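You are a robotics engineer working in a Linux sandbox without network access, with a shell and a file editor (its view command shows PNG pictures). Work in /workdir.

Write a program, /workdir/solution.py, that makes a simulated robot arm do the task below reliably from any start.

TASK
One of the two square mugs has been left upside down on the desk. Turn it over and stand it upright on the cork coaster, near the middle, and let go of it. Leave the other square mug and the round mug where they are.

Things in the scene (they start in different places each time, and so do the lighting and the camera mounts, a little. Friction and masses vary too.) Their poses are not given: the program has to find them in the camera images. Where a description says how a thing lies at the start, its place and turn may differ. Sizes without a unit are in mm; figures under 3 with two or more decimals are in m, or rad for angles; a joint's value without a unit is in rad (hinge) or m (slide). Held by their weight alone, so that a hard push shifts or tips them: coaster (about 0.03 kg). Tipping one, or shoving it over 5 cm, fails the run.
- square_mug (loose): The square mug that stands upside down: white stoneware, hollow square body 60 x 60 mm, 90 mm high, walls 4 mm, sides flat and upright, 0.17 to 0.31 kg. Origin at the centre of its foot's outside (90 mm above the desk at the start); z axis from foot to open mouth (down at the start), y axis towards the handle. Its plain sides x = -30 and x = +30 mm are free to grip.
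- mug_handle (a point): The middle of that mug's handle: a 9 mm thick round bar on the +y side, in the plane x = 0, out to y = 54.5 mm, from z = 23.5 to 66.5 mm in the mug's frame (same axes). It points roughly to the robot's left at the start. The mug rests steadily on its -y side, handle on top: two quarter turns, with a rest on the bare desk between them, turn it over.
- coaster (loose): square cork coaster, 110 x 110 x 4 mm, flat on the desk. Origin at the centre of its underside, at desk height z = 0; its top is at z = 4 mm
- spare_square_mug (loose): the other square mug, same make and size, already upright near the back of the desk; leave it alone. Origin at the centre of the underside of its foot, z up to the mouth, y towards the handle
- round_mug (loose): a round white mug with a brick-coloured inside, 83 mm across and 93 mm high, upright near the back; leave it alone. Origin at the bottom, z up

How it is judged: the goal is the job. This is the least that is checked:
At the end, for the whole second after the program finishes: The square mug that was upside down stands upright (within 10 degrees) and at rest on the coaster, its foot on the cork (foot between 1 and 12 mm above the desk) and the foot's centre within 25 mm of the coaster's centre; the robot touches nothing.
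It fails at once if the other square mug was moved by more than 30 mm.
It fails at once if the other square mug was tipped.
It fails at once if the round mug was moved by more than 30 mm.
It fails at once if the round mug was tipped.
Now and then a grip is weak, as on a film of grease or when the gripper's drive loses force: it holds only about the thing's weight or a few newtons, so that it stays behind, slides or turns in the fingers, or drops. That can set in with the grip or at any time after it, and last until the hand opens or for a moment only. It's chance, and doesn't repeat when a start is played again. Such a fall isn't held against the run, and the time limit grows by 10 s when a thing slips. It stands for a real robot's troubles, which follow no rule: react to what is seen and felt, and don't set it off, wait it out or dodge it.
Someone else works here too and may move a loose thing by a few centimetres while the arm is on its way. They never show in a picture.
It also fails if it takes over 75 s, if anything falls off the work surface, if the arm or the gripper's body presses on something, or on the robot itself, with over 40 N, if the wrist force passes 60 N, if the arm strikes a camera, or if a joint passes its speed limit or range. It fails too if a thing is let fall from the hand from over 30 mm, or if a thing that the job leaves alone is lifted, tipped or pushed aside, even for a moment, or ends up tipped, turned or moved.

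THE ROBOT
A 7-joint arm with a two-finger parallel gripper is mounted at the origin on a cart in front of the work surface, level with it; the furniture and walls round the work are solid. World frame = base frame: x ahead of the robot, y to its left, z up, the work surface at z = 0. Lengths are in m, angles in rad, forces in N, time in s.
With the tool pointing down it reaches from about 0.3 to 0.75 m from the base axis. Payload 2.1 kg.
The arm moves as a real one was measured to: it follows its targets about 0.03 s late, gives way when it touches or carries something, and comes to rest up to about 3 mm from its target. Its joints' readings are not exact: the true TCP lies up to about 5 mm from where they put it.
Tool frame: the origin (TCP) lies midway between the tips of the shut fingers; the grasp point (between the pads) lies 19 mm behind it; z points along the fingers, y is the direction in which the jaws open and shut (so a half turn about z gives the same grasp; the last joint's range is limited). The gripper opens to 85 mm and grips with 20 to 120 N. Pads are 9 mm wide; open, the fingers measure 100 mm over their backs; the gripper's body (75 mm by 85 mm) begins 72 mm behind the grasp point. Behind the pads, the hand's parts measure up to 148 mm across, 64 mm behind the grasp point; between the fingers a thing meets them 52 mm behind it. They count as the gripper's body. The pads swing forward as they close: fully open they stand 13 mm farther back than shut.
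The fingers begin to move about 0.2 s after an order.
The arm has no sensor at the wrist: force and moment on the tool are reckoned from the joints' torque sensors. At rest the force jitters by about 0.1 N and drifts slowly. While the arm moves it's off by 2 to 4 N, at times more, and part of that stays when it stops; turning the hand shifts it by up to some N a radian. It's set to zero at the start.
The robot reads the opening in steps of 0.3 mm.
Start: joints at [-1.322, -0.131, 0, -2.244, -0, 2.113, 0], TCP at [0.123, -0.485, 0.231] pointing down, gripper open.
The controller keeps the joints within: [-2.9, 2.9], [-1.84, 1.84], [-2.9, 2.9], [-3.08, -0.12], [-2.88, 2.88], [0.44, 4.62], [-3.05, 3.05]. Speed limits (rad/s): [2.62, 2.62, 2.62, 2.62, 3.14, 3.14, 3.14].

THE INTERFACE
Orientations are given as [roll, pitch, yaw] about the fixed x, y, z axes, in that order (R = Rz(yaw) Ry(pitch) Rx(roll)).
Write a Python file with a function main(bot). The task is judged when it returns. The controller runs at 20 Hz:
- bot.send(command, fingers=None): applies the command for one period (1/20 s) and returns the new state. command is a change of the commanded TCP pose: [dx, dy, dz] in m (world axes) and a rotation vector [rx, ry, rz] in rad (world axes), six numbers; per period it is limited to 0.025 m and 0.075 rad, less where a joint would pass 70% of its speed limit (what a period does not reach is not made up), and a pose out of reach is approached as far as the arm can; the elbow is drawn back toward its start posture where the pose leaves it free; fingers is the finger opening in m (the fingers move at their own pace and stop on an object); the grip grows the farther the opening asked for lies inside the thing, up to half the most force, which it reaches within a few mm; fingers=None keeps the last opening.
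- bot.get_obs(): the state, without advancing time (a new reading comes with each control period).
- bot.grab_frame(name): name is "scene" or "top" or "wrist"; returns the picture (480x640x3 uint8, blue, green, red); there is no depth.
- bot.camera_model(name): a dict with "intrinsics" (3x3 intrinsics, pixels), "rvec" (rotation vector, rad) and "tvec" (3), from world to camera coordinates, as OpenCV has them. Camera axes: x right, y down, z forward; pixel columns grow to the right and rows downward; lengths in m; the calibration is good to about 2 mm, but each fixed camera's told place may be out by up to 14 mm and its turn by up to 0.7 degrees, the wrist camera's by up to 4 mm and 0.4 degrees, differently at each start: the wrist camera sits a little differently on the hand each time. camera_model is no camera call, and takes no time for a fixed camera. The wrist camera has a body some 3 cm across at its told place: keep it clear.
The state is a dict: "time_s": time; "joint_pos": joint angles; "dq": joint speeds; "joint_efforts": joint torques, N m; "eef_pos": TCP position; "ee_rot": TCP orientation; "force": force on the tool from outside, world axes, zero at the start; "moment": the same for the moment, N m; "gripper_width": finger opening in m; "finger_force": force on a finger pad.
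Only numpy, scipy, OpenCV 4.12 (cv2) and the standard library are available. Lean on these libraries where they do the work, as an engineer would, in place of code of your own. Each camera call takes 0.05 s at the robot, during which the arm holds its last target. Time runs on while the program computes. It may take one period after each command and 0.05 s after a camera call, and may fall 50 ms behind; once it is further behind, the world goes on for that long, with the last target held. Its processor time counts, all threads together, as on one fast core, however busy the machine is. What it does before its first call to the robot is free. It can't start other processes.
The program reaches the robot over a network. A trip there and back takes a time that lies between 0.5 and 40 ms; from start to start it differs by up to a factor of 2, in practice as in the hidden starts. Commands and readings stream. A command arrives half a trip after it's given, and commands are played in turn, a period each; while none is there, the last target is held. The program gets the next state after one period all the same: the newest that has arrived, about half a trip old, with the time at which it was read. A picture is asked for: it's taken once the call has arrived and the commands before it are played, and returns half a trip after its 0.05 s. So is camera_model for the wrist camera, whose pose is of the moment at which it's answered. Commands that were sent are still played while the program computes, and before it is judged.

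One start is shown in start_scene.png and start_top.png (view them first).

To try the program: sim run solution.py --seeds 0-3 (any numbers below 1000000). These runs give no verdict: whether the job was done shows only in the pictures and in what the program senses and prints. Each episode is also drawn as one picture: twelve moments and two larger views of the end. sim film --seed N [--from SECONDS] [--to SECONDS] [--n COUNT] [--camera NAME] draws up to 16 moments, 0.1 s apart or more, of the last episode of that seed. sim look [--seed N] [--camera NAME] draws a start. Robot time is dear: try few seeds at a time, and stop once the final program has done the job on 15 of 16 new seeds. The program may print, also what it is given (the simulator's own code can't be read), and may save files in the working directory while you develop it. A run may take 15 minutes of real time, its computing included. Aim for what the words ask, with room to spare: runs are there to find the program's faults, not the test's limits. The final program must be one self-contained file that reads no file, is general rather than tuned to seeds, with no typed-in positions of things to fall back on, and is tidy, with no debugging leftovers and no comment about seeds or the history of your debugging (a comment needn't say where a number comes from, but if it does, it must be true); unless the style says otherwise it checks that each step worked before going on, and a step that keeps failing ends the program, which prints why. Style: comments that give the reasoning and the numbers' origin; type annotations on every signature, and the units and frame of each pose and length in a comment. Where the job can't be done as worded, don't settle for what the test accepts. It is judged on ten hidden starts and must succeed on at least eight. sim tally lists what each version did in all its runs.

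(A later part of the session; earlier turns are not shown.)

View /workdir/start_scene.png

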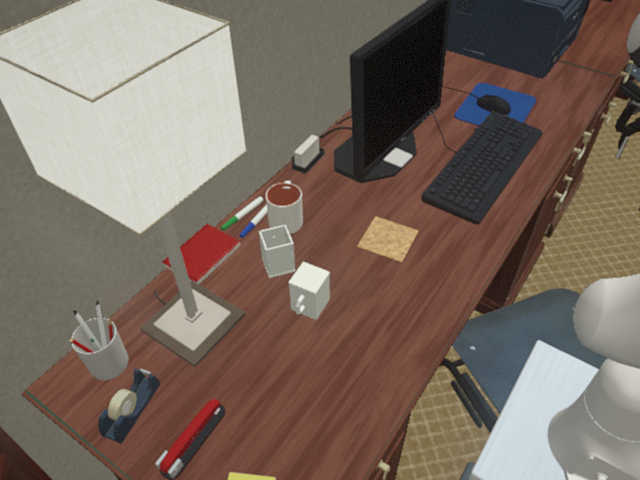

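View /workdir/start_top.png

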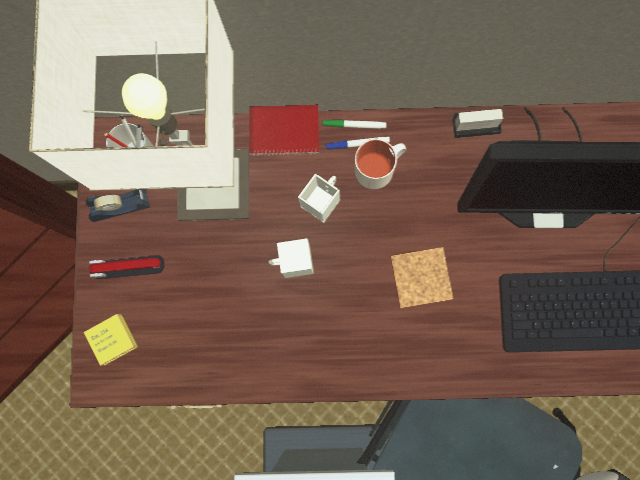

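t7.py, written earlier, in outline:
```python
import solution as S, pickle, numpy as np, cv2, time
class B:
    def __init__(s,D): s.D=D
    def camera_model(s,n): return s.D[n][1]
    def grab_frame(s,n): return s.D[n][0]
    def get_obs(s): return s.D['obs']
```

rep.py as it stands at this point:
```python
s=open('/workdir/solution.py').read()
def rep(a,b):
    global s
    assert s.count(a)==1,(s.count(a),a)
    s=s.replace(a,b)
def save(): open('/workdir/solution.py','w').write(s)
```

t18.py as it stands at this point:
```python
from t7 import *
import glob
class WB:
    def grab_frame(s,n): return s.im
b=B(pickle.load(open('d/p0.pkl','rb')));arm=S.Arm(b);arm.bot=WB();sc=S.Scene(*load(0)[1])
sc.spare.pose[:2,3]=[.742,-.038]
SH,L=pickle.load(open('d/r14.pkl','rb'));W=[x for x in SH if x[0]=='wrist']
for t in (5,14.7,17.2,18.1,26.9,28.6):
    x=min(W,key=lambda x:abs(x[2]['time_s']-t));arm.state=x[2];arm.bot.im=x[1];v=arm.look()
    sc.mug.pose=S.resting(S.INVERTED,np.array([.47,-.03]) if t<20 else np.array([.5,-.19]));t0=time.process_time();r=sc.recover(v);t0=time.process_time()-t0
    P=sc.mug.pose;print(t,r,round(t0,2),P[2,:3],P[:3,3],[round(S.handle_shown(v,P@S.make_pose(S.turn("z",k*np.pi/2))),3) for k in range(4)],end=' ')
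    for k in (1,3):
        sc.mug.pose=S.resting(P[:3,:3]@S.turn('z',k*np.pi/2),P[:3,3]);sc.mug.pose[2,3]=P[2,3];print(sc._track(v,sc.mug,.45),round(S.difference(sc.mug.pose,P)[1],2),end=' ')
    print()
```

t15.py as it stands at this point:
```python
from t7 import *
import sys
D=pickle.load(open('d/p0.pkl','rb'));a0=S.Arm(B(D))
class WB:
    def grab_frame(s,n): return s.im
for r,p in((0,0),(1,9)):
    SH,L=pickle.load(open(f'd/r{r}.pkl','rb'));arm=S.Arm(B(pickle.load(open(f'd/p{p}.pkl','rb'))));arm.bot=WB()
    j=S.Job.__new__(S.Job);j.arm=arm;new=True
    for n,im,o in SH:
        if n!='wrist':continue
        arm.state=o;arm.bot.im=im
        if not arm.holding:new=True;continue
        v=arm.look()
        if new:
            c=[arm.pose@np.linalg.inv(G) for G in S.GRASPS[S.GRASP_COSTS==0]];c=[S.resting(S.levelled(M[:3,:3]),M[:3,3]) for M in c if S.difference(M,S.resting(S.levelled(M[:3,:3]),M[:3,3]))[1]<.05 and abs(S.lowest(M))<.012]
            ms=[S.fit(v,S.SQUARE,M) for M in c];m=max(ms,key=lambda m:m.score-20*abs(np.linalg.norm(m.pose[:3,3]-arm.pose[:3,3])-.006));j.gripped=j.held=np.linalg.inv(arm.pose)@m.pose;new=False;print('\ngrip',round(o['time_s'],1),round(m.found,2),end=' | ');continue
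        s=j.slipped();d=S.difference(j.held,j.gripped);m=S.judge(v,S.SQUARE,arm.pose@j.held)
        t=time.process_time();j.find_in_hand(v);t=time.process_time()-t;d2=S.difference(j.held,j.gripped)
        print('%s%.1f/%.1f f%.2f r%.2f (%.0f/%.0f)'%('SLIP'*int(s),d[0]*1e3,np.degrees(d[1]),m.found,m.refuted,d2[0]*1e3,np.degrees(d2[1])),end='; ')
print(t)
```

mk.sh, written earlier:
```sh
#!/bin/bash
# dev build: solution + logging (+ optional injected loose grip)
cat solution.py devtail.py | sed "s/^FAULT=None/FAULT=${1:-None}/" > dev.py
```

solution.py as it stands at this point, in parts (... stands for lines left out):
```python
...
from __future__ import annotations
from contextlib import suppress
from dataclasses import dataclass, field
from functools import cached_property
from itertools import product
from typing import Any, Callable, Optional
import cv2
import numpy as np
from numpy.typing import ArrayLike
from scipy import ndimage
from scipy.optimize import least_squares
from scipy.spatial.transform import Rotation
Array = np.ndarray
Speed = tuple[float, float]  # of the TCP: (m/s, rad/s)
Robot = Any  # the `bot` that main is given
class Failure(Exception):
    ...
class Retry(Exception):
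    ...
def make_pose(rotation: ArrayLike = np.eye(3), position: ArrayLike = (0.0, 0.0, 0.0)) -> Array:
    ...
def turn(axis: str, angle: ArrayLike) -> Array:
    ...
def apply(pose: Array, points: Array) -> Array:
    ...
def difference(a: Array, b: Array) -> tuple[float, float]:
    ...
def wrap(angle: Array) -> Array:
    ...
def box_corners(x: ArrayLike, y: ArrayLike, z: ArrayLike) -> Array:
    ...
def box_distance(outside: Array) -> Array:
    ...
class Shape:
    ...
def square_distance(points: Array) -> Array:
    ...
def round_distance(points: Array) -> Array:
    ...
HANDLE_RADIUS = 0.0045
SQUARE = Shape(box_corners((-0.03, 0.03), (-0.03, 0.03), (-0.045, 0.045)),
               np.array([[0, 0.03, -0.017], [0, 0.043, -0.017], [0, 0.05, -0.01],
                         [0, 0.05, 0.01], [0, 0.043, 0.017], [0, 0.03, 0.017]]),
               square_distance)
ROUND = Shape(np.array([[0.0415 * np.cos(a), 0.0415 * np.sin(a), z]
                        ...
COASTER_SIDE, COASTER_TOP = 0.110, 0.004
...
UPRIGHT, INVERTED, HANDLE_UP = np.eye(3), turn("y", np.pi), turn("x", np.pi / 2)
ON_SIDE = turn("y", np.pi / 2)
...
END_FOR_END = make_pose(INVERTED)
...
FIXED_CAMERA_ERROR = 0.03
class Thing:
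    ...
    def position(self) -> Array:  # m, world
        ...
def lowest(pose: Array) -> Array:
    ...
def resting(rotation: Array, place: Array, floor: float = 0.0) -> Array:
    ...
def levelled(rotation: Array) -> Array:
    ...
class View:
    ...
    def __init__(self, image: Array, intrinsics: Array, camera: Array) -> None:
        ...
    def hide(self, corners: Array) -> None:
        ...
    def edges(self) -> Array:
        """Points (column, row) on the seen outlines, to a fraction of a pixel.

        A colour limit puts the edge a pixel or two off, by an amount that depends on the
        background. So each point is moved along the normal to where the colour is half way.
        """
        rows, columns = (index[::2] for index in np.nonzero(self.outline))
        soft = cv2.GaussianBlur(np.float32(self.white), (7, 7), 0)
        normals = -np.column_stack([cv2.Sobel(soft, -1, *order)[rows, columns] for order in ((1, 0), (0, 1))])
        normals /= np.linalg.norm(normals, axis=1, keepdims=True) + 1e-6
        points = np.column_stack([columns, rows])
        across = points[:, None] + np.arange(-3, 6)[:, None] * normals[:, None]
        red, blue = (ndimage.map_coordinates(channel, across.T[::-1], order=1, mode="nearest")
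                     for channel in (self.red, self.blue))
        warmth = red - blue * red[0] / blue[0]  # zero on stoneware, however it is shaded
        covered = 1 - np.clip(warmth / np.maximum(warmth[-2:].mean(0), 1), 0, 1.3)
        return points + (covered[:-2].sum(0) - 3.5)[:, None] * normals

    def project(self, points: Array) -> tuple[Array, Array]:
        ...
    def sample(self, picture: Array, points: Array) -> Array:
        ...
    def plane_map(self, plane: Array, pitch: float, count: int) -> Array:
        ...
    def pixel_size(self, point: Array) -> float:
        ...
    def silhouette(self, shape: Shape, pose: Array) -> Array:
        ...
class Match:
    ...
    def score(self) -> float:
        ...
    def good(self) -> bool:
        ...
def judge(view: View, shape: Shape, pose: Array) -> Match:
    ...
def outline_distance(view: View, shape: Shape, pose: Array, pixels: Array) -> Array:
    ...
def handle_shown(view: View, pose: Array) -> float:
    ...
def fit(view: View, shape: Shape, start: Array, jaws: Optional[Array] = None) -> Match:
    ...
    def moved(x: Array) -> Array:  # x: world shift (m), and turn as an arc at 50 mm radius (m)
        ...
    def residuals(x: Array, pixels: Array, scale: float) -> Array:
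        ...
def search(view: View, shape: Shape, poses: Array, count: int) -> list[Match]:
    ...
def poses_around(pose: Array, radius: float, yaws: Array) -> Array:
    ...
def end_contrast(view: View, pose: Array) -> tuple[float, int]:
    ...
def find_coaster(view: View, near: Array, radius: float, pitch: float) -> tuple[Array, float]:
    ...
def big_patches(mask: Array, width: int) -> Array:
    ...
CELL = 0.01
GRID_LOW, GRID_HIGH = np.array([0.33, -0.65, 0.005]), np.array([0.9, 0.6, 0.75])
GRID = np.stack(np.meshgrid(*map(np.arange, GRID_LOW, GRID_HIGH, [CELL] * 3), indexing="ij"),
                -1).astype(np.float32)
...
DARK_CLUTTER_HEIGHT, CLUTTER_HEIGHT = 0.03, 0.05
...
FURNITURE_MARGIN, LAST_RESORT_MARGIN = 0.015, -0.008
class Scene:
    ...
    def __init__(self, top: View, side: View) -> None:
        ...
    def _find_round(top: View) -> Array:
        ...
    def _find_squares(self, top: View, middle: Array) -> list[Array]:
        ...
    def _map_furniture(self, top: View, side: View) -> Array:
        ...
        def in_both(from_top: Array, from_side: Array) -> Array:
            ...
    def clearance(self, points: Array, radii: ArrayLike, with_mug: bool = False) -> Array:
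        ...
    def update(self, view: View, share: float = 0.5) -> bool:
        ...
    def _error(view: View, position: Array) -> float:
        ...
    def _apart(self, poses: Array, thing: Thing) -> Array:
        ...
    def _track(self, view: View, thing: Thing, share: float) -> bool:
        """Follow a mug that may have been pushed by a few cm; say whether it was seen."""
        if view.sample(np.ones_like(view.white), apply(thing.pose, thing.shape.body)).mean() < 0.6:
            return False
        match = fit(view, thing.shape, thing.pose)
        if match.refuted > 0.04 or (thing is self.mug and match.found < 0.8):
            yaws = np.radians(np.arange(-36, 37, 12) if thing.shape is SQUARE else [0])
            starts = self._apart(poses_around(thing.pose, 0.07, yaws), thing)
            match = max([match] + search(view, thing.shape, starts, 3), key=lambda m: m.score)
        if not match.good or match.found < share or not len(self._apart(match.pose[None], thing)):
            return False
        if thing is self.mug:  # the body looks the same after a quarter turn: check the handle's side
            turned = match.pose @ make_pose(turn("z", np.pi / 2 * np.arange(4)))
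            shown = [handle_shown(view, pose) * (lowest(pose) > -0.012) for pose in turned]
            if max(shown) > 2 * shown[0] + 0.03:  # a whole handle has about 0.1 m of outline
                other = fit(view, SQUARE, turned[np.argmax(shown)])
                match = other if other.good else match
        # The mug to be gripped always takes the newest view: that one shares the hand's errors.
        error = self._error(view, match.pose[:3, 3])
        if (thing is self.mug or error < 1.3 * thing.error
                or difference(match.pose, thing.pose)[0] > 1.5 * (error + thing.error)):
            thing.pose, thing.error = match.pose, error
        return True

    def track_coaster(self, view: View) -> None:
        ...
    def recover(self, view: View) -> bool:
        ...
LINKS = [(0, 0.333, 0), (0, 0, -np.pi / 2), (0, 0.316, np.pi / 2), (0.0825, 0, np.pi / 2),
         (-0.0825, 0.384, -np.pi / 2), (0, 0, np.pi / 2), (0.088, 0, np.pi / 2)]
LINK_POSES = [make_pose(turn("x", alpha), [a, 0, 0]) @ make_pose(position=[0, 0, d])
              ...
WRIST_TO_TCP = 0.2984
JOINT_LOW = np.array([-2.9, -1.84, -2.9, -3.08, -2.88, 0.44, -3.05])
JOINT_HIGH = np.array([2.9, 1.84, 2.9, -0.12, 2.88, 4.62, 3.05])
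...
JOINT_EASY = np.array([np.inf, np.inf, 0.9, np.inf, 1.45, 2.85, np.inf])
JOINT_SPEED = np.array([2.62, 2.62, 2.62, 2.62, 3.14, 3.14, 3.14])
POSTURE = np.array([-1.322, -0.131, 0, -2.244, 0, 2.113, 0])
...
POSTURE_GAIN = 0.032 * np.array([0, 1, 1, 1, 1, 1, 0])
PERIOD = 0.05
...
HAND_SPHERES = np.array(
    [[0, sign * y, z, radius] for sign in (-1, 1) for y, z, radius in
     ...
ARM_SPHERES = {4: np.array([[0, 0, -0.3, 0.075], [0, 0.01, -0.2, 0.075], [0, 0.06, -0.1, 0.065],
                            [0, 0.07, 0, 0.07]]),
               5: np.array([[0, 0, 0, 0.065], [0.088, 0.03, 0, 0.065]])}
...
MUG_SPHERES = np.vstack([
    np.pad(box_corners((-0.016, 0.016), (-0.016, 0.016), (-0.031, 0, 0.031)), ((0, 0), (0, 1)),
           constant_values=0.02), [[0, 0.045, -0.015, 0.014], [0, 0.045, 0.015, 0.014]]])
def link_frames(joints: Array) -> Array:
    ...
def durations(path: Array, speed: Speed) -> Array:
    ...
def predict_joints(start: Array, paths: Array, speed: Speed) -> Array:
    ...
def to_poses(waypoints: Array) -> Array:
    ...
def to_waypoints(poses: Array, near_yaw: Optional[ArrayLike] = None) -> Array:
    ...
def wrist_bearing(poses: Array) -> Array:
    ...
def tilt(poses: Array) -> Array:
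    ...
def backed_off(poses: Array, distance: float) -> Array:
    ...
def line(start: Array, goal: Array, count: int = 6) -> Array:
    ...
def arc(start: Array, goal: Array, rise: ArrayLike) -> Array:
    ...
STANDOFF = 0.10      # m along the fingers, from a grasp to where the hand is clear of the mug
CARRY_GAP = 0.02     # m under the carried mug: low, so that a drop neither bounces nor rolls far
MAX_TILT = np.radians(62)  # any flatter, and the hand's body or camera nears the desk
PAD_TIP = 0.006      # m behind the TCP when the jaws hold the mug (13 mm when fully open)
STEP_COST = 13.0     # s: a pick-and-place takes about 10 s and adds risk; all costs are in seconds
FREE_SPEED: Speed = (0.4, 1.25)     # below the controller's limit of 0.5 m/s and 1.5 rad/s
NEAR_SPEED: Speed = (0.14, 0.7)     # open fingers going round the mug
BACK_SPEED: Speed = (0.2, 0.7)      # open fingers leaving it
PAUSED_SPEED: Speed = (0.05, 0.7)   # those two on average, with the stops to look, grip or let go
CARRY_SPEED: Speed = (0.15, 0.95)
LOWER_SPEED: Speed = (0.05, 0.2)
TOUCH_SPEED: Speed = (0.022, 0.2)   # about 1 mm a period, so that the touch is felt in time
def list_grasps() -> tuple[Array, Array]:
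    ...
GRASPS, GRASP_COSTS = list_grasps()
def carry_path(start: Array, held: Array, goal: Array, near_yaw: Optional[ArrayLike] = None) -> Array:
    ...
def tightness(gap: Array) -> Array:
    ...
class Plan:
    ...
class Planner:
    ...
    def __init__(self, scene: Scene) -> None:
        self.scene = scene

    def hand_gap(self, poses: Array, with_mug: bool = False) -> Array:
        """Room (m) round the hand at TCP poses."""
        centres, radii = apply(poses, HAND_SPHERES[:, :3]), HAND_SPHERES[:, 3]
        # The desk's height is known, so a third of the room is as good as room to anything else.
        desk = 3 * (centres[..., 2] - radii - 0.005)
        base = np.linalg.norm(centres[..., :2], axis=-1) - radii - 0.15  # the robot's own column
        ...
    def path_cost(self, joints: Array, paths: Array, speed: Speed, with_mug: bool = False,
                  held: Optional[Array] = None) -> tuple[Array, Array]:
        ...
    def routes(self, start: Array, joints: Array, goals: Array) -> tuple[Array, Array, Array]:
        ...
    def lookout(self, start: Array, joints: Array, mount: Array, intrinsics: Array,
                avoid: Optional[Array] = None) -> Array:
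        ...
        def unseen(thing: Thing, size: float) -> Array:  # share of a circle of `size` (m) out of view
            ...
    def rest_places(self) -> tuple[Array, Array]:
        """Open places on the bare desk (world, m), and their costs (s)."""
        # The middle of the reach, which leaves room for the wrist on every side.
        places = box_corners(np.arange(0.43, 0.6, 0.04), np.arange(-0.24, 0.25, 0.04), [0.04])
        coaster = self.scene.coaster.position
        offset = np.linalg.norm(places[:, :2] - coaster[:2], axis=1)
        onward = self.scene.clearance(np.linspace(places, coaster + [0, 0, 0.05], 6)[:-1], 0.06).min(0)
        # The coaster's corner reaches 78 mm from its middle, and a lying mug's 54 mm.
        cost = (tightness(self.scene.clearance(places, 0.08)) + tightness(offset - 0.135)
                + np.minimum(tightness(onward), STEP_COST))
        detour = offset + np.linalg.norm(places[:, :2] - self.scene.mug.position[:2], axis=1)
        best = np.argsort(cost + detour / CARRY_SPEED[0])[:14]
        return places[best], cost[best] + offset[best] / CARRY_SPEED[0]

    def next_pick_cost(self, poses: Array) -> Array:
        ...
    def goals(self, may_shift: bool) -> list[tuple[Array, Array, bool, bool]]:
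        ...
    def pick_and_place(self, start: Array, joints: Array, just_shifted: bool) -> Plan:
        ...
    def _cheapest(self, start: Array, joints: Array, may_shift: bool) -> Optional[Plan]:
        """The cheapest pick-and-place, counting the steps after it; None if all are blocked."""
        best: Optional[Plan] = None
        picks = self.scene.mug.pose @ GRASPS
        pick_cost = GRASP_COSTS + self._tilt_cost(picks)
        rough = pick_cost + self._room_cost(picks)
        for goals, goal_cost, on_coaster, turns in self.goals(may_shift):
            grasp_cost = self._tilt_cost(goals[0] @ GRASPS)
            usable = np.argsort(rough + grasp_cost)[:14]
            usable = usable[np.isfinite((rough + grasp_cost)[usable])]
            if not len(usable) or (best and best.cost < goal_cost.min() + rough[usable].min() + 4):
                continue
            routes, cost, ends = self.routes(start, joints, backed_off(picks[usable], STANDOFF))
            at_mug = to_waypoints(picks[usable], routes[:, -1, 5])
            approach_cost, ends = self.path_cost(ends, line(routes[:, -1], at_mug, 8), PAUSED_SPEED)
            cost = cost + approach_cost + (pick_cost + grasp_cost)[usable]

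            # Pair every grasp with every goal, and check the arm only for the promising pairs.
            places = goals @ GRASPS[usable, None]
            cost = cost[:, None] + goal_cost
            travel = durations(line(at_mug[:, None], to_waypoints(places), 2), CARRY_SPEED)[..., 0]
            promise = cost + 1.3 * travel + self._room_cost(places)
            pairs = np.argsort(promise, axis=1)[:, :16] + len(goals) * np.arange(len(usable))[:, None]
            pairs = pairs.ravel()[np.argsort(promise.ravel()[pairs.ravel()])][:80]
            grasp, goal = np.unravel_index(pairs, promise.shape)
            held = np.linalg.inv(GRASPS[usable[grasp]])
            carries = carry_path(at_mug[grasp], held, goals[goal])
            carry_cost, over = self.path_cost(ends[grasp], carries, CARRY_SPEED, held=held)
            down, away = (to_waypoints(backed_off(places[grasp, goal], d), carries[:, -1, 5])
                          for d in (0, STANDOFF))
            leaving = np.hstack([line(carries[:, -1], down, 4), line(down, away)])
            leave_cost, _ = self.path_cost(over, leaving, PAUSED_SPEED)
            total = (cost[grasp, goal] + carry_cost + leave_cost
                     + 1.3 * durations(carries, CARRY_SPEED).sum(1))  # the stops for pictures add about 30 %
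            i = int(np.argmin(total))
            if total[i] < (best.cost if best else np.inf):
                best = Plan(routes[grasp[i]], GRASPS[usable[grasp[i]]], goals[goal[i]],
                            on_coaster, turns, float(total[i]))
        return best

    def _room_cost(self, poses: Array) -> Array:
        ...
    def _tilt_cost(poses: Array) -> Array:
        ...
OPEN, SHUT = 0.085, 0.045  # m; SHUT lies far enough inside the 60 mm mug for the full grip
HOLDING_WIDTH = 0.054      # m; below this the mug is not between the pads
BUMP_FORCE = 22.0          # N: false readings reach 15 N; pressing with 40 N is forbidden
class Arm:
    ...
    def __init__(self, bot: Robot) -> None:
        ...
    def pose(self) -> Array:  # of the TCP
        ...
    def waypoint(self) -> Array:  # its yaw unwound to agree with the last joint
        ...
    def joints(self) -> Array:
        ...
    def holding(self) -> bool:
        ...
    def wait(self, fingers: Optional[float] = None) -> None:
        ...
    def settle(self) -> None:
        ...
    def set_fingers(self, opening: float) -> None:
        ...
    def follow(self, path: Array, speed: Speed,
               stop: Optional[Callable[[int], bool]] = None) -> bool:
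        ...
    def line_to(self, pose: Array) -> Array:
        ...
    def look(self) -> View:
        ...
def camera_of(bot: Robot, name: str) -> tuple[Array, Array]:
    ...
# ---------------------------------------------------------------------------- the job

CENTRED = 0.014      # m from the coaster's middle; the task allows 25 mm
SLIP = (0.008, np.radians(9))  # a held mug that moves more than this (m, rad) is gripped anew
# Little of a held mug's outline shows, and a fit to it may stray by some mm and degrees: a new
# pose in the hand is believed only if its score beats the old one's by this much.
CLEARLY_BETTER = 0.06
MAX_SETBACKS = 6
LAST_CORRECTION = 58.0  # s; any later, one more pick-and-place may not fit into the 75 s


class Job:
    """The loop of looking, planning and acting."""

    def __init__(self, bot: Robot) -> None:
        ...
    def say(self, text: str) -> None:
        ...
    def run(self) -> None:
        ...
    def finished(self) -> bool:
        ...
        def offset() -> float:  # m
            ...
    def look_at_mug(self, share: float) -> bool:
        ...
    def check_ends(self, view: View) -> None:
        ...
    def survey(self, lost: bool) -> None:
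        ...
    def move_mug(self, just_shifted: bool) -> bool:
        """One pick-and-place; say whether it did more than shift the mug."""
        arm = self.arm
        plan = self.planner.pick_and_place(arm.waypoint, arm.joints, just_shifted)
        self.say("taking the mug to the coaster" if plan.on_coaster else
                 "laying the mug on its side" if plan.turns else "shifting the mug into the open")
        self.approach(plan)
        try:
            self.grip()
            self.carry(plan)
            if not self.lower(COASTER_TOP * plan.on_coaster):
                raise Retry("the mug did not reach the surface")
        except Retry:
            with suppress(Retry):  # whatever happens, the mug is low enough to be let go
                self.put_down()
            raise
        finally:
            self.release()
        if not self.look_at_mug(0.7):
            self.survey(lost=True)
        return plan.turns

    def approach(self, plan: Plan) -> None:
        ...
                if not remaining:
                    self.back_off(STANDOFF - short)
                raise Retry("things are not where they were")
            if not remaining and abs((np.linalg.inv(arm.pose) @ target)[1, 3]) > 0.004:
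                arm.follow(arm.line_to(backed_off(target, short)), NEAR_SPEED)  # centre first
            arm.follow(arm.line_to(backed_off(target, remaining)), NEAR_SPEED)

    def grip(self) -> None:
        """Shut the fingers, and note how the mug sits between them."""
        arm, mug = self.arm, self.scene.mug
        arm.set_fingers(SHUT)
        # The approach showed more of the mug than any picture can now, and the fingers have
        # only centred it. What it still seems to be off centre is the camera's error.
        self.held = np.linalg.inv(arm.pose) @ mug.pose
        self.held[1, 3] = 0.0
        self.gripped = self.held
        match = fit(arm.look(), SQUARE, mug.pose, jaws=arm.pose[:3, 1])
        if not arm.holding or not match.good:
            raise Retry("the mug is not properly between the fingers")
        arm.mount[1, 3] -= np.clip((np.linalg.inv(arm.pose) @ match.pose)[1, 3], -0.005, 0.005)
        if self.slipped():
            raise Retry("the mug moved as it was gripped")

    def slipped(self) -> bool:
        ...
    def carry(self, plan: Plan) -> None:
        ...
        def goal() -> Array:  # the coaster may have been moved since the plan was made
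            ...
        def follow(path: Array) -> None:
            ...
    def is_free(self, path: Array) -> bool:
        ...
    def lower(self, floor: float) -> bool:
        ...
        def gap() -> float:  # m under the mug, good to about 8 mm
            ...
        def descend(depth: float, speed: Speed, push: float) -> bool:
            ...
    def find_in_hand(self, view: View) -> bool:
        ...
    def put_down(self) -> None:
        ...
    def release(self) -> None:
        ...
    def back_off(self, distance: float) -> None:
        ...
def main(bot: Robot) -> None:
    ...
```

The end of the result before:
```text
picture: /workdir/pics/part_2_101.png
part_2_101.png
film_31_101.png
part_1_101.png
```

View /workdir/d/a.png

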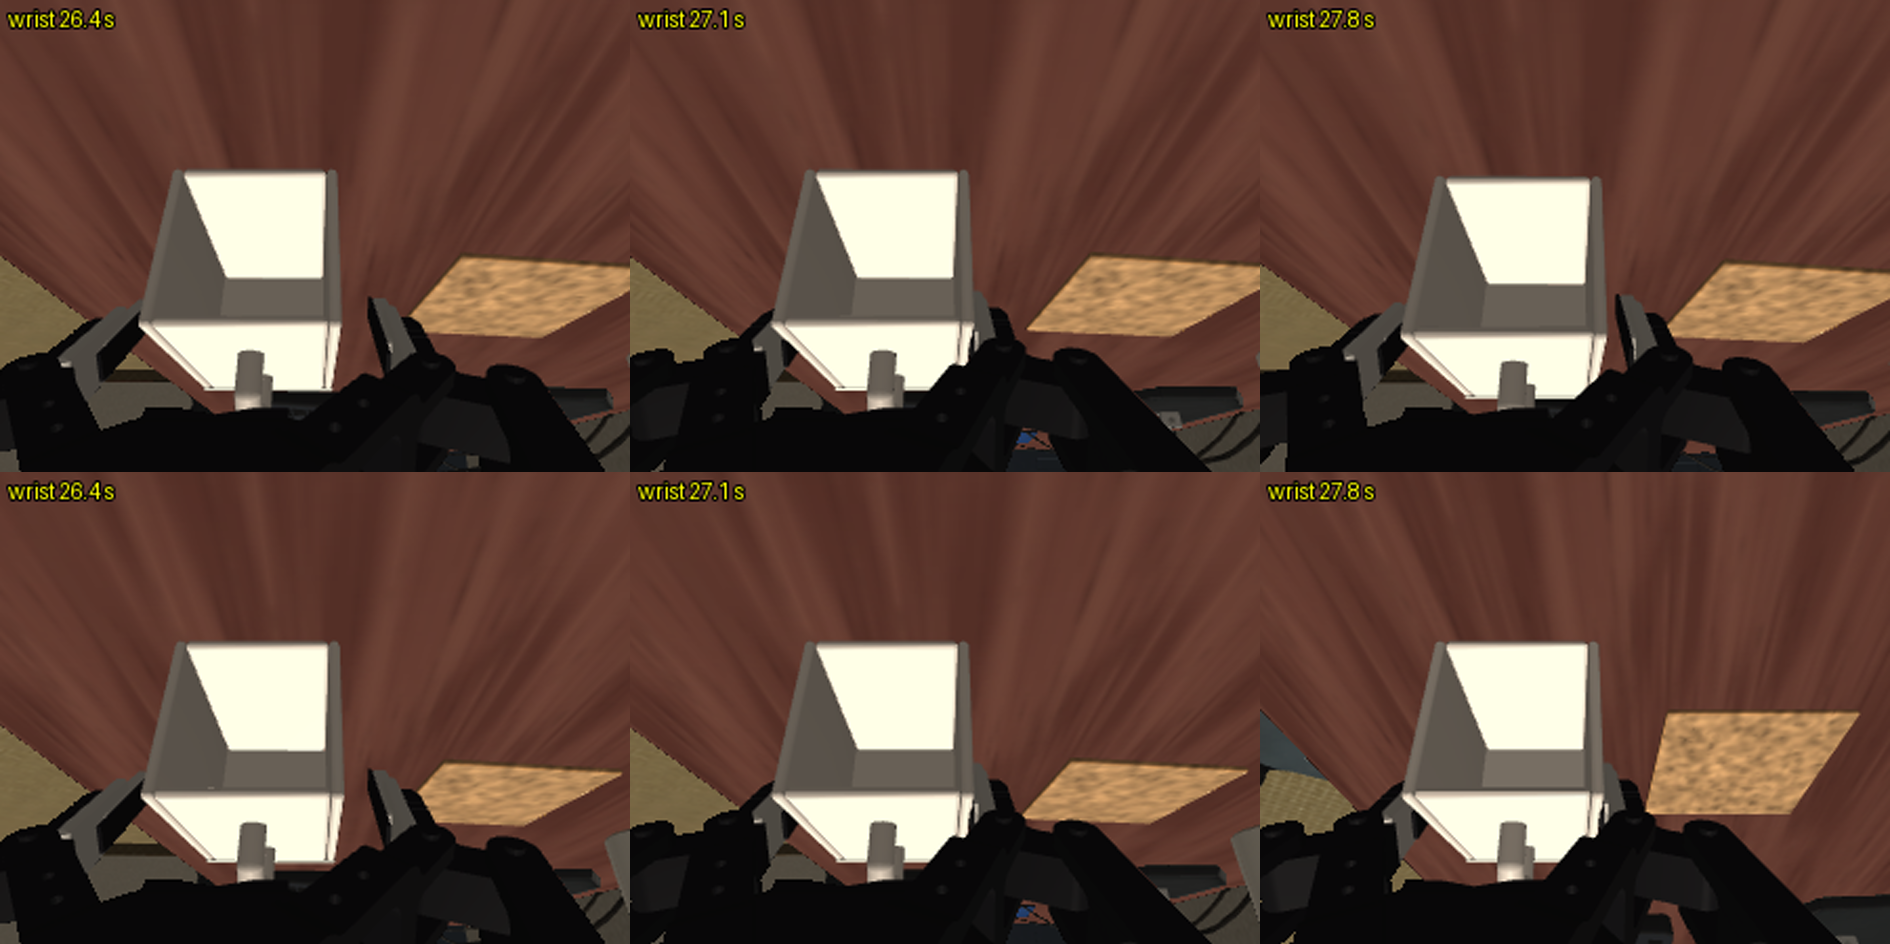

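```bash
cd /workdir && cat > t22.py <<'E'
exec(open('t21.py').read().split('rng=')[0].replace('print(','('))
rng=np.random.default_rng(0)
P=S.resting(S.HANDLE_UP,np.array([.431,.002]));P=S.fit(view(25.58),S.SQUARE,P).pose
view(27.04);a=cv2.imread('d/first.png');k=7
im=cv2.resize(a[k//4*225:k//4*225+225,k%4*300:k%4*300+300],(640,480),interpolation=cv2.INTER_CUBIC);im=np.uint8(im*.9)
arm.bot.im=im;v=arm.look();r=[]
for k in range(60):
    Q=S.make_pose(S.turn('z',rng.normal()*.015)@P[:3,:3],P[:3,3]+rng.normal(size=3)*.0015)
    m=S.fit(v,S.SQUARE,Q,jaws=arm.pose[:3,1]);r.append([m.found,m.refuted,m.good,S.difference(m.pose,P)[0]*1e3])
r=np.array(r);print(r.min(0),r.max(0),r.mean(0))
m=S.fit(v,S.SQUARE,P,jaws=arm.pose[:3,1]);print(m.found,m.refuted,S.difference(m.pose,P),S.judge(v,S.SQUARE,P).score)
im=im.copy();im[v.white]=im[v.white]//2+np.uint8([120,0,0]);im[v.ground]//=2
for p in v.edges: cv2.circle(im,tuple(map(int,p)),1,(0,0,255))
cv2.drawContours(im,cv2.findContours(v.silhouette(S.SQUARE,m.pose),0,1)[0],-1,(0,255,0),1)
cv2.imwrite('d/a.png',cv2.resize(im,None,fx=2,fy=2))
E
python3 t22.py
```

View /workdir/d/a.png

```text
[0.572 0.    1.    4.403] [0.608 0.    1.    8.093] [0.585 0.    1.    6.075]
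0.5841584158415841 0.0 (0.006011713788781528, 0.007561886337142482) 0.1880952380952381
```

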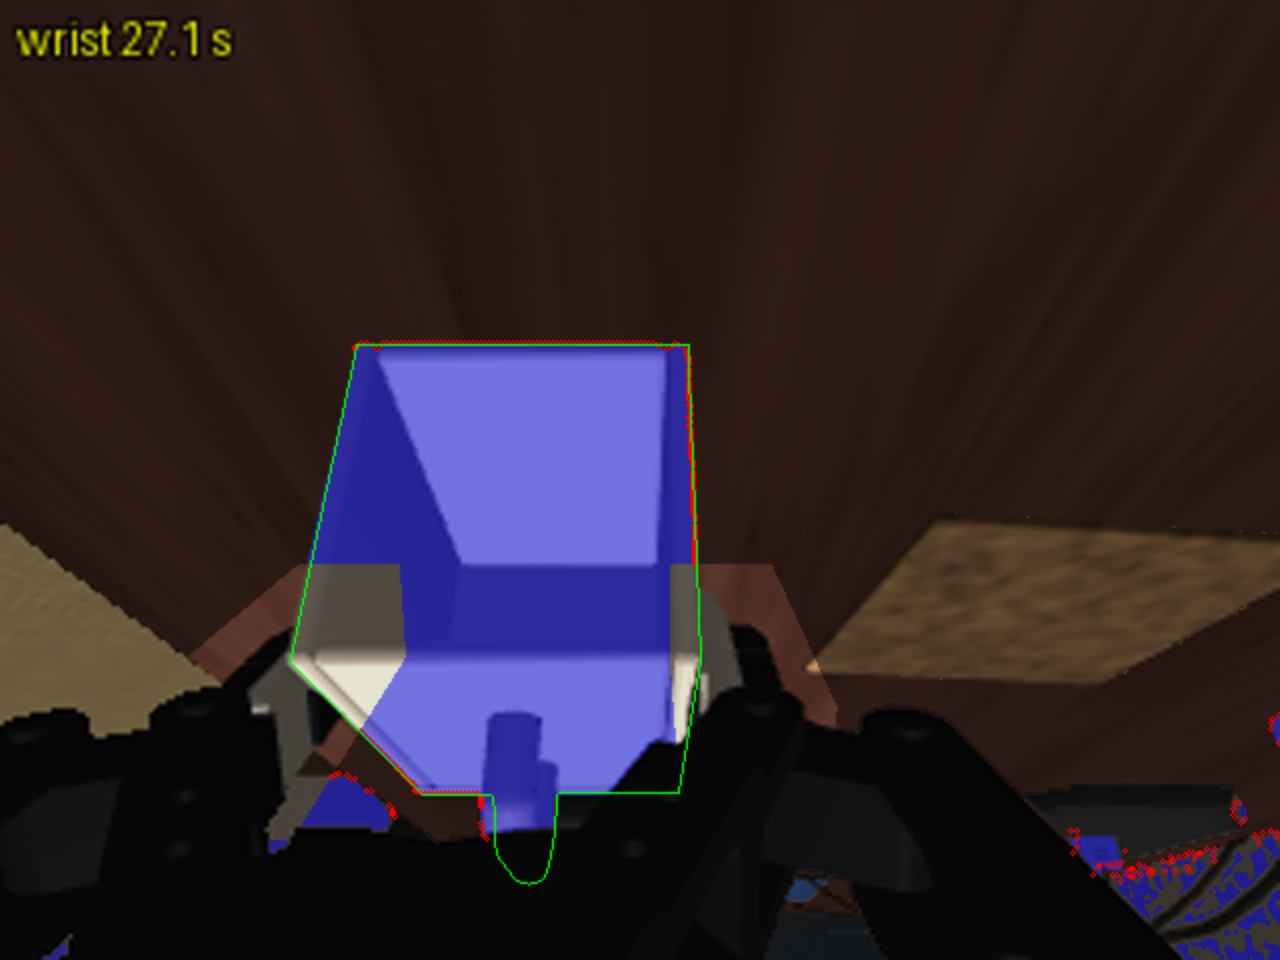

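```bash
cd /workdir && ./mk.sh && python3 - <<'E'
s=open('dev.py').read()
s=s.replace('MAX_SETBACKS = 6','MAX_SETBACKS = 1')
s=s.replace('''        best = np.argsort(cost + detour''','''        cost = cost + 5 * (np.linalg.norm(places[:, :2] - [.43, 0], axis=1) < .01)
        best = np.argsort(cost + detour''')
s=s.replace('''        if not arm.holding or not match.good:''','''        print('   GRIP', arm.state['gripper_width'], arm.state['finger_force'], match.found, match.refuted, difference(match.pose, mug.pose)); _SH.append(('x', (mug.pose.copy(), arm.mount.copy(), arm.intrinsics), arm.state))
        if not arm.holding or not match.good:''')
open('dev.py','w').write(s)
E
sim run dev.py --seeds 101
```

```text
seed 101: ran (30.68 s, 1.33 s of it while the program computed)
  peaks (forces smoothed over 0.04 s; joint_speed as a share of its limit): {'wrist_N': 9.25, 'joint_speed': 0.56}
  printed:
          survey 0.0-2.8 None mug [0.594 0.01  0.047] up [-0.  0. -1.] [ 0.72  -0.018]~6 [ 0.753 -0.222]~6 [ 0.569 -0.123]~6
          plan cost 28.8 pick [ 0.59  0.01  0.26 -1.83] place [ 0.51  0.04  0.26 -1.48] gap 0.028 jaw 0 margin 0.015
      2.8 s  shifting the mug into the open
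          look_at_mug 4.2-4.2 True mug [0.595 0.012 0.05 ] up [-0.  0. -1.] [ 0.721 -0.016]~4 [ 0.753 -0.222]~6 [ 0.571 -0.123]~7
          look_at_mug 5.1-5.1 True mug [0.595 0.012 0.05 ] up [-0.  0. -1.] [ 0.721 -0.015]~4 [ 0.753 -0.222]~6 [ 0.571 -0.123]~7
       GRIP 0.058793000000000005 66.3293794904618 0.5619369369369369 0.0 (0.0018185156943041213, 0.0041406332098229345)
          grip 6.0-6.5 None held [-0.0001  0.     -0.0075] mount [-0.0656 -0.0218 -0.1715]
          carry 6.5-8.3 None 
          lower 8.3-9.9 True gap 3.5 up [ 0.  0. -1.] F [-3.   1.2 10.1] w 0.059
          look_at_mug 11.5-11.5 True mug [0.51 0.04 0.05] up [ 0. -0. -1.] [ 0.724 -0.016]~5 [ 0.753 -0.222]~6 [ 0.571 -0.123]~7
          plan cost 17.3 pick [ 0.51  0.03 -0.79 -1.48] place [ 0.43 -0.04  0.79 -1.57] gap 0.116 jaw 0 margin 0.015
     11.5 s  laying the mug on its side
          look_at_mug 13.3-13.3 True mug [0.511 0.043 0.05 ] up [ 0. -0. -1.] [ 0.724 -0.016]~5 [ 0.753 -0.222]~6 [ 0.571 -0.123]~7
          look_at_mug 14.2-14.2 True mug [0.511 0.043 0.049] up [ 0. -0. -1.] [ 0.724 -0.016]~5 [ 0.753 -0.222]~6 [ 0.571 -0.123]~7
       GRIP 0.058793000000000005 65.36341604429538 0.4882075471698113 0.0 (0.00127289700331467, 0.00281325932246699)
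          grip 15.3-15.8 None held [-0.0004  0.     -0.0058] mount [-0.0656 -0.021  -0.1715]
          carry 15.8-18.9 None 
          lower 18.9-20.6 True gap -1.4 up [ 0.  1. -0.] F [-1.4  2.   3.1] w 0.059
          look_at_mug 22.2-22.2 True mug [ 0.429 -0.042  0.028] up [0. 1. 0.] [ 0.724 -0.016]~5 [ 0.753 -0.222]~6 [ 0.569 -0.123]~6
          plan cost 3.9 pick [ 0.43 -0.05 -0.79 -1.58] place [ 0.57 -0.12  0.79 -2.36] gap 0.062 jaw 0 margin 0.015
     22.2 s  taking the mug to the coaster
          look_at_mug 24.6-24.6 True mug [ 0.432 -0.039  0.034] up [0. 1. 0.] [ 0.724 -0.016]~5 [ 0.753 -0.222]~6 [ 0.569 -0.123]~6
          look_at_mug 25.5-25.5 True mug [ 0.431 -0.038  0.034] up [0. 1. 0.] [ 0.724 -0.016]~5 [ 0.753 -0.222]~6 [ 0.569 -0.123]~6
       GRIP 0.058534 65.37024506565274 0.38031088082901554 0.16683937823834197 (0.013778238987639482, 0.114596996564176)
          grip 26.4-26.9 raised the mug is not properly between the fingers
          find_in_hand 26.9-26.9 True gap 3.6 up [ 0.  1. -0.] F [ 1.   0.1 -0.5] w 0.059
          lower 26.9-27.8 True gap 3.4 up [-0.  1. -0.] F [-0.1  0.8  5.4] w 0.059
          put_down 26.9-27.8 None gap 3.4 up [-0.  1. -0.] F [-0.1  0.8  5.4] w 0.059
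     29.4 s  setback: the mug is not properly between the fingers
    stopped: 1 setbacks, the last being that the mug is not properly between the fingers
    max |F| 20.5 qmax [1.32 0.44 0.51 2.62 0.97 2.56 2.65] file 16
seed 101 drawn, picture: /workdir/pics/film_32_101.png
1 run
```

```bash
cd /workdir && cat > t23.py <<'E'
from t7 import *
class WB:
    def grab_frame(s,n): return s.im
b=B(pickle.load(open('d/p0.pkl','rb')));arm=S.Arm(b);arm.bot=WB()
SH,L=pickle.load(open('d/r16.pkl','rb'));i=max(k for k,x in enumerate(SH) if x[0]=='x')
P,arm.mount,arm.intrinsics=SH[i][1];arm.state=SH[i][2];arm.bot.im=SH[i-1][1];v=arm.look()
m=S.fit(v,S.SQUARE,P,jaws=arm.pose[:3,1]);k=S.judge(v,S.SQUARE,P);print(m.found,m.refuted,k.found,k.refuted)
im=arm.bot.im.copy();im[v.white]=im[v.white]//2+np.uint8([120,0,0]);im[v.ground]//=2
for p in v.edges: cv2.circle(im,tuple(map(int,p)),1,(0,0,255))
for Q,c in((m.pose,(0,255,0)),(P,(0,255,255))): cv2.drawContours(im,cv2.findContours(v.silhouette(S.SQUARE,Q),0,1)[0],-1,c,1)
cv2.imwrite('d/a.png',cv2.resize(im,None,fx=2,fy=2))
rng=np.random.default_rng(0);r=[]
for k in range(60):
    Q=S.make_pose(S.turn('z',rng.normal()*.015)@P[:3,:3],P[:3,3]+rng.normal(size=3)*.0015)
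    m=S.fit(v,S.SQUARE,Q,jaws=arm.pose[:3,1]);r.append([m.found,m.refuted,m.good,S.difference(m.pose,P)[0]*1e3])
r=np.array(r);print(r.min(0),r.max(0),r.mean(0))
E
python3 t23.py
```

View /workdir/d/a.png

```text
0.38031088082901554 0.16683937823834197 0.5802615933412604 0.0
[ 0.369  0.158  0.    12.926] [ 0.389  0.18   0.    14.539] [ 0.381  0.167  0.    13.791]
```

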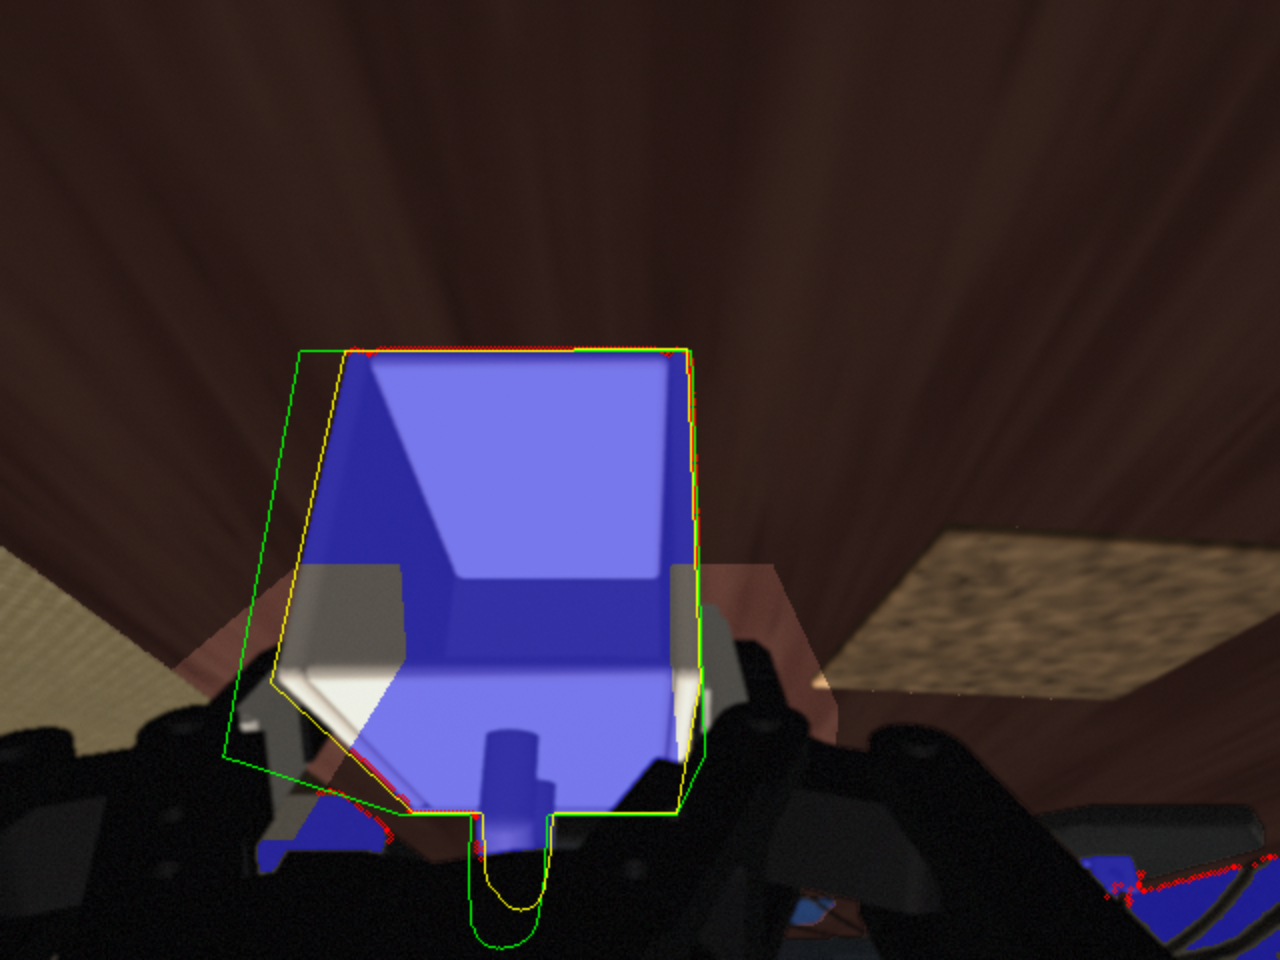

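```bash
cd /workdir && cat > e1.py <<'E'
from rep import *
rep('''        rows, columns = (index[::2] for index in np.nonzero(self.outline))
''','''        # Shuffled, so that every n-th point is a fair sample: in row order, left and right alternate.
        rows, columns = np.random.default_rng(0).permutation(np.argwhere(self.outline))[::2].T
''')
rep('''        match = fit(arm.look(), SQUARE, mug.pose, jaws=arm.pose[:3, 1])
''','''        view = arm.look()
        match = fit(view, SQUARE, mug.pose, jaws=arm.pose[:3, 1])
        if not match.good:
            match = judge(view, SQUARE, mug.pose)
''')
rep('''        self.scene = scene

    def hand_gap''','''        self.scene = scene
        self.grasp_costs = GRASP_COSTS.copy()

    def distrust(self, grasp: Array) -> None:
        """Make a grasp (TCP pose in the mug's frame) dearer, so that it is not tried over and over."""
        self.grasp_costs[(GRASPS == grasp).all((1, 2))] += STEP_COST / 2

    def hand_gap''')
rep('pick_cost = GRASP_COSTS +','pick_cost = self.grasp_costs +')
rep('''            self.grip()
''','''            if not self.grip():
                self.planner.distrust(plan.grasp)
                raise Retry("the mug is not properly between the fingers")
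''')
rep('''    def grip(self) -> None:
        """Shut the fingers, and note how the mug sits between them."""''','''    def grip(self) -> bool:
        """Shut the fingers and note how the mug sits between them; say whether it sits as planned."""''')
rep('''            raise Retry("the mug is not properly between the fingers")
        arm.mount''','''            return False
        arm.mount''')
rep('''        if self.slipped():
            raise Retry("the mug moved as it was gripped")
''','''        return not self.slipped()
''')
save()
E
python3 e1.py; python3 t23.py; python3 t18.py; python3 t7.py | cut -c1-160; python3 t8.py | cut -c1-120;  python3 t15.py | cut -c1-300; grep -n '\[::' solution.py; python3 -c "
import solution as S,numpy as np
v=S.View(np.zeros((480,640,3),np.uint8),np.array([[500,0,320],[0,500,240],[0,0,1.]]),np.eye(4));print(v.edges.shape,S.fit(v,S.SQUARE,S.make_pose(position=[0,0,.3])).found, S.handle_shown(v,S.make_pose(position=[0,0,.3])))"
```

```text
0.5722819593787336 0.0 0.5802615933412604 0.0
[0.559 0.    1.    0.677] [0.587 0.    1.    1.795] [0.571 0.    1.    0.926]
5 True 0.59 [-0.  0. -1.] [ 0.469 -0.027  0.047] [np.float64(0.07), np.float64(0.0), np.float64(0.0), np.float64(0.0)] True 0.0 True 0.0 
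14.7 True 0.6 [ 1.  0. -0.] [ 0.429 -0.039  0.033] [np.float64(0.071), np.float64(0.0), np.float64(0.0), np.float64(0.0)] True 0.0 True 0.0 
17.2 True 0.56 [ 1.  0. -0.] [ 0.425 -0.043  0.03 ] [np.float64(0.082), np.float64(0.0), np.float64(0.0), np.float64(0.0)] True 0.0 True 0.0 
18.1 True 0.62 [-1.  0.  0.] [ 0.426 -0.043  0.03 ] [np.float64(0.068), np.float64(0.0), np.float64(0.0), np.float64(0.0)] True 0.0 True 0.0 
26.9 True 0.6 [-0.  0. -1.] [ 0.499 -0.189  0.051] [np.float64(0.0), np.float64(0.089), np.float64(0.0), np.float64(0.0)] True 1.56 False 1.57 
28.6 True 0.56 [-0.  0. -1.] [ 0.498 -0.193  0.046] [np.float64(0.054), np.float64(0.0), np.float64(0.0), np.float64(0.0)] True 0.0 False 1.57 
0 1.25 [0.544 0.001 0.045] [0.709 0.038 0.045] [ 0.772 -0.208  0.047] [ 0.554 -0.16   0.004] [[0.01, 0.0], [0.53, 0.32]] [1.0, 1.0, 0.99] [0.58  0.07  0.355] [0
1 0.92 [0.479 0.188 0.045] [0.676 0.008 0.045] [ 0.716 -0.104  0.046] [ 0.502 -0.213  0.004] [[0.0, 0.01], [0.53, 0.24]] [0.98, 0.97, 0.78] [0.57  0.08  0.355] 
2 1.0 [ 0.597 -0.07   0.045] [0.704 0.007 0.045] [ 0.716 -0.135  0.047] [ 0.42  -0.171  0.004] [[0.0, 0.03], [0.53, 0.39]] [0.98, 1.0, 0.99] [0.58  0.07  0.355]
3 1.25 [ 0.497 -0.124  0.045] [ 0.715 -0.012  0.045] [ 0.709 -0.153  0.046] [ 0.433 -0.241  0.004] [[0.0, 0.02], [0.52, 0.29]] [1.0, 1.0, 0.93] [0.57  0.08  0.3
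4 0.99 [ 0.519 -0.064  0.045] [0.692 0.006 0.045] [ 0.709 -0.172  0.047] [ 0.464 -0.211  0.004] [[0.0, 0.02], [0.54, 0.38]] [1.0, 1.0, 0.93] [0.57  0.08  0.355]
5 1.33 [0.472 0.077 0.045] [0.594 0.174 0.045] [ 0.734 -0.124  0.046] [ 0.434 -0.217  0.004] [[0.0, 0.0], [0.4, 0.23]] [1.0, 1.0, 0.65] [0.58  0.07  0.355] [0.9
6 1.2 [ 0.515 -0.052  0.045] [0.712 0.006 0.045] [ 0.698 -0.139  0.046] [ 0.51  -0.259  0.004] [[0.01, 0.01], [0.54, 0.23]] [0.96, 0.98, 0.84] [0.57  0.08  0.35
7 0.94 [ 0.479 -0.112  0.045] [0.693 0.01  0.045] [ 0.709 -0.204  0.046] [ 0.492 -0.297  0.004] [[0.02, 0.03], [0.37, 0.35]] [1.0, 1.0, 0.77] [0.58  0.07  0.355
8 1.11 [0.453 0.035 0.045] [0.563 0.092 0.045] [ 0.714 -0.205  0.047] [ 0.539 -0.182  0.004] [[0.0, 0.02], [0.53, 0.34]] [1.0, 1.0, 0.99] [0.58  0.07  0.355] [0
9 1.17 [0.646 0.062 0.045] [0.751 0.057 0.045] [ 0.756 -0.188  0.046] [ 0.567 -0.277  0.004] [[0.0, 0.0], [0.47, 0.21]] [1.0, 1.0, 0.78] [0.58  0.08  0.355] [0.
look 0.011 0.122 1.0 [0.495 0.167 0.045] 0.85 0.00 [ 0. -1.] (array([ 0.694, -0.015]), 0.0072) (array([ 0.716, -0.104]),
apre 0.007 0.029 1.0 [0.493 0.175 0.045] 1.00 0.00 [ 0.01 -1.  ] (array([ 0.694, -0.015]), 0.0072) (array([ 0.716, -0.10
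amid 0.008 0.029 1.0 [0.492 0.174 0.045] 1.00 0.00 [ 0.02 -1.  ] (array([ 0.694, -0.015]), 0.0072) (array([ 0.716, -0.10
aat 0.009 0.031 1.0 [0.492 0.175 0.046] 0.83 0.00 [ 0.03 -1.  ] (array([ 0.694, -0.015]), 0.0072) (array([ 0.716, -0.104
agrip 0.009 0.121 1.0 [0.496 0.175 0.046] 0.63 0.00 [ 0.03 -1.  ] (array([ 0.694, -0.015]), 0.0072) (array([ 0.716, -0.1
alift 0.010 0.025 [0.    0.001] [0.495 0.174 0.074] 0.63 0.00 [ 0.03 -1.  ] (array([ 0.694, -0.015]), 0.0072) (array([ 0
aturned 0.007 0.025 [0.001 0.008] [0.453 0.019 0.078] 0.63 0.00 [ 0.02 -1.  ] (array([ 0.694, -0.015]), 0.0072) (array([
adown 0.010 0.042 [0.001 0.009] [0.453 0.019 0.033] 0.61 0.00 [ 0.02 -1.  ] (array([ 0.694, -0.015]), 0.0072) (array([ 0
aopen 0.010 0.042 1.0 [0.453 0.019 0.032] 0.84 0.00 [ 0.02 -1.  ] (array([ 0.694, -0.015]), 0.0072) (array([ 0.716, -0.1
aback 0.008 0.036 1.0 [0.454 0.018 0.032] 1.00 0.00 [ 0.03 -1.  ] (array([ 0.694, -0.015]), 0.0072) (array([ 0.716, -0.1
look2 0.008 0.045 1.0 [0.456 0.015 0.03 ] 1.00 0.00 [0. 0.] (array([ 0.694, -0.015]), 0.0072) (array([ 0.716, -0.104]), 
bpre 0.008 0.058 1.0 [0.45  0.018 0.033] 1.00 0.00 [0.45 1.  ] (array([ 0.694, -0.015]), 0.0072) (array([ 0.736, -0.137]
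bmid 0.009 0.031 1.0 [0.45  0.018 0.033] 0.98 0.00 [0.48 1.  ] (array([ 0.694, -0.015]), 0.0072) (array([ 0.736, -0.137]
bat 0.010 0.034 1.0 [0.45  0.018 0.033] 0.84 0.00 [0.49 1.  ] (array([ 0.694, -0.015]), 0.0072) (array([ 0.736, -0.137])
bgrip 0.009 0.109 1.0 [0.449 0.019 0.033] 0.62 0.00 [0.48 1.  ] (array([ 0.694, -0.015]), 0.0072) (array([ 0.736, -0.137
blift 0.009 0.029 [0.001 0.004] [0.448 0.018 0.061] 0.56 0.00 [0.49 1.  ] (array([ 0.694, -0.015]), 0.0072) (array([ 0.7
    [0, 0] [ 0.51  -0.235  0.004] 0.03657595416692751
    [0.03, 0] [ 0.509 -0.234  0.004] 0.038052595180880895
    [-0.03, 0] [ 0.506 -0.236  0.004] 0.03805259518088086
    [0, 0.03] [ 0.513 -0.207  0.004] 0.034
    [0, -0.03] [ 0.507 -0.239  0.004] 0.04399999999999999
bturned 0.008 0.068 [0.002 0.001] [ 0.5   -0.211  0.096] 0.62 0.00 [0.46 1.  ] (array([ 0.694, -0.015]), 0.0072) (array(
bdown 0.008 0.025 [0.002 0.   ] [ 0.5   -0.211  0.047] 0.61 0.00 [0.46 1.  ] (array([ 0.694, -0.015]), 0.0072) (array([ 
bopen 0.008 0.041 1.0 [ 0.499 -0.211  0.047] 0.84 0.00 [0.47 1.  ] (array([ 0.694, -0.015]), 0.0072) (array([ 0.736, -0.
bback 0.008 0.040 1.0 [ 0.499 -0.213  0.047] 1.00 0.00 [0.41 1.  ] (array([ 0.694, -0.015]), 0.0072) (array([ 0.736, -0.
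end 0.008 0.051 1.0 [ 0.502 -0.217  0.046] 1.00 0.00 [0.47 1.  ] (array([ 0.694, -0.015]), 0.0072) (array([ 0.728, -0.12

grip 7.4 0.42 | 0.0/0.0 f0.42 r0.00 (0/0); 0.0/0.0 f0.42 r0.00 (0/0); 0.0/0.0 f0.42 r0.00 (0/0); 0.0/0.0 f0.42 r0.00 (0/0); 
grip 16.2 0.66 | 0.0/0.0 f0.66 r0.00 (0/0); 0.0/0.0 f0.66 r0.00 (0/0); 0.0/0.0 f0.66 r0.00 (0/0); 0.0/0.0 f0.66 r0.00 (0/0); 0.0/0.0 f0.66 r0.00 (0/0); 0.0/0.0 f0.66 r0.00 (0/0); 0.0/0.0 f0.59 r0.00 (0/0); 0.0/0.0 f0.65 r0.00 (0/0); 
grip 27.1 0.49 | 2.6/1.0 f0.48 r0.00 (3/1); 2.6/1.0 f0.48 r0.00 (3/1); 2.6/1.0 f0.48 r0.00 (3/1); 2.6/1.0 f0.48 r0.00 (3/1); 2.6/1.0 f0.48 r0.00 (3/1); 2.6/1.0 f0.45 r0.00 (3/1); 2.6/1.0 f0.45 r0.00 (3/1); 2.6/1.0 f0.44 r0.00 (3/1); 
grip 40.4 0.44 | 0.0/0.0 f0.44 r0.00 (0/0); 0.0/0.0 f0.44 r0.00 (0/0); 
grip 47.4 0.44 | 0.0/0.0 f0.44 r0.00 (0/0); 0.0/0.0 f0.44 r0.00 (0/0); 0.0/0.0 f0.44 r0.00 (0/0); 0.0/0.0 f0.44 r0.00 (0/0); 
grip 7.9 0.42 | 0.0/0.0 f0.42 r0.00 (0/0); 0.0/0.0 f0.42 r0.00 (0/0); 0.0/0.0 f0.42 r0.00 (0/0); 0.0/0.0 f0.42 r0.00 (0/0); 0.0/0.0 f0.42 r0.00 (0/0); 
grip 17.0 0.65 | 0.0/0.0 f0.65 r0.00 (0/0); 0.0/0.0 f0.65 r0.00 (0/0); 0.0/0.0 f0.65 r0.00 (0/0); 0.0/0.0 f0.65 r0.00 (0/0); 0.0/0.0 f0.65 r0.00 (0/0); 0.0/0.0 f0.65 r0.00 (0/0); 0.0/0.0 f0.61 r0.00 (0/0); 0.0/0.0 f0.64 r0.00 (0/0); 
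grip 28.1 0.48 | 0.0/0.0 f0.48 r0.00 (0/0); 0.0/0.0 f0.48 r0.00 (0/0); 0.0/0.0 f0.48 r0.00 (0/0); 0.0/0.0 f0.48 r0.00 (0/0); 0.0/0.0 f0.48 r0.00 (0/0); 0.0/0.0 f0.44 r0.00 (0/0); 0.0/0.0 f0.44 r0.00 (0/0); 0.0/0.0 f0.44 r0.00 (0/0); 
grip 42.0 0.43 | 0.0/0.0 f0.43 r0.00 (0/0); 0.0/0.0 f0.43 r0.00 (0/0); 0.0/0.0 f0.43 r0.00 (0/0); 0.0/0.0 f0.43 r0.00 (0/0); 0.36144277400000036
173:        few_a, few_b = a[::4, ::4], b[::4, ::4]
206:        rows, columns = np.random.default_rng(0).permutation(np.argwhere(self.outline))[::2].T
212:        red, blue = (ndimage.map_coordinates(channel, across.T[::-1], order=1, mode="nearest")
331:        x = least_squares(residuals, x, args=(pixels[::len(pixels) // 150 + 1], scale),
1322:        pixels = view.edges[::4]
(0, 2) 0.0 0.0
```

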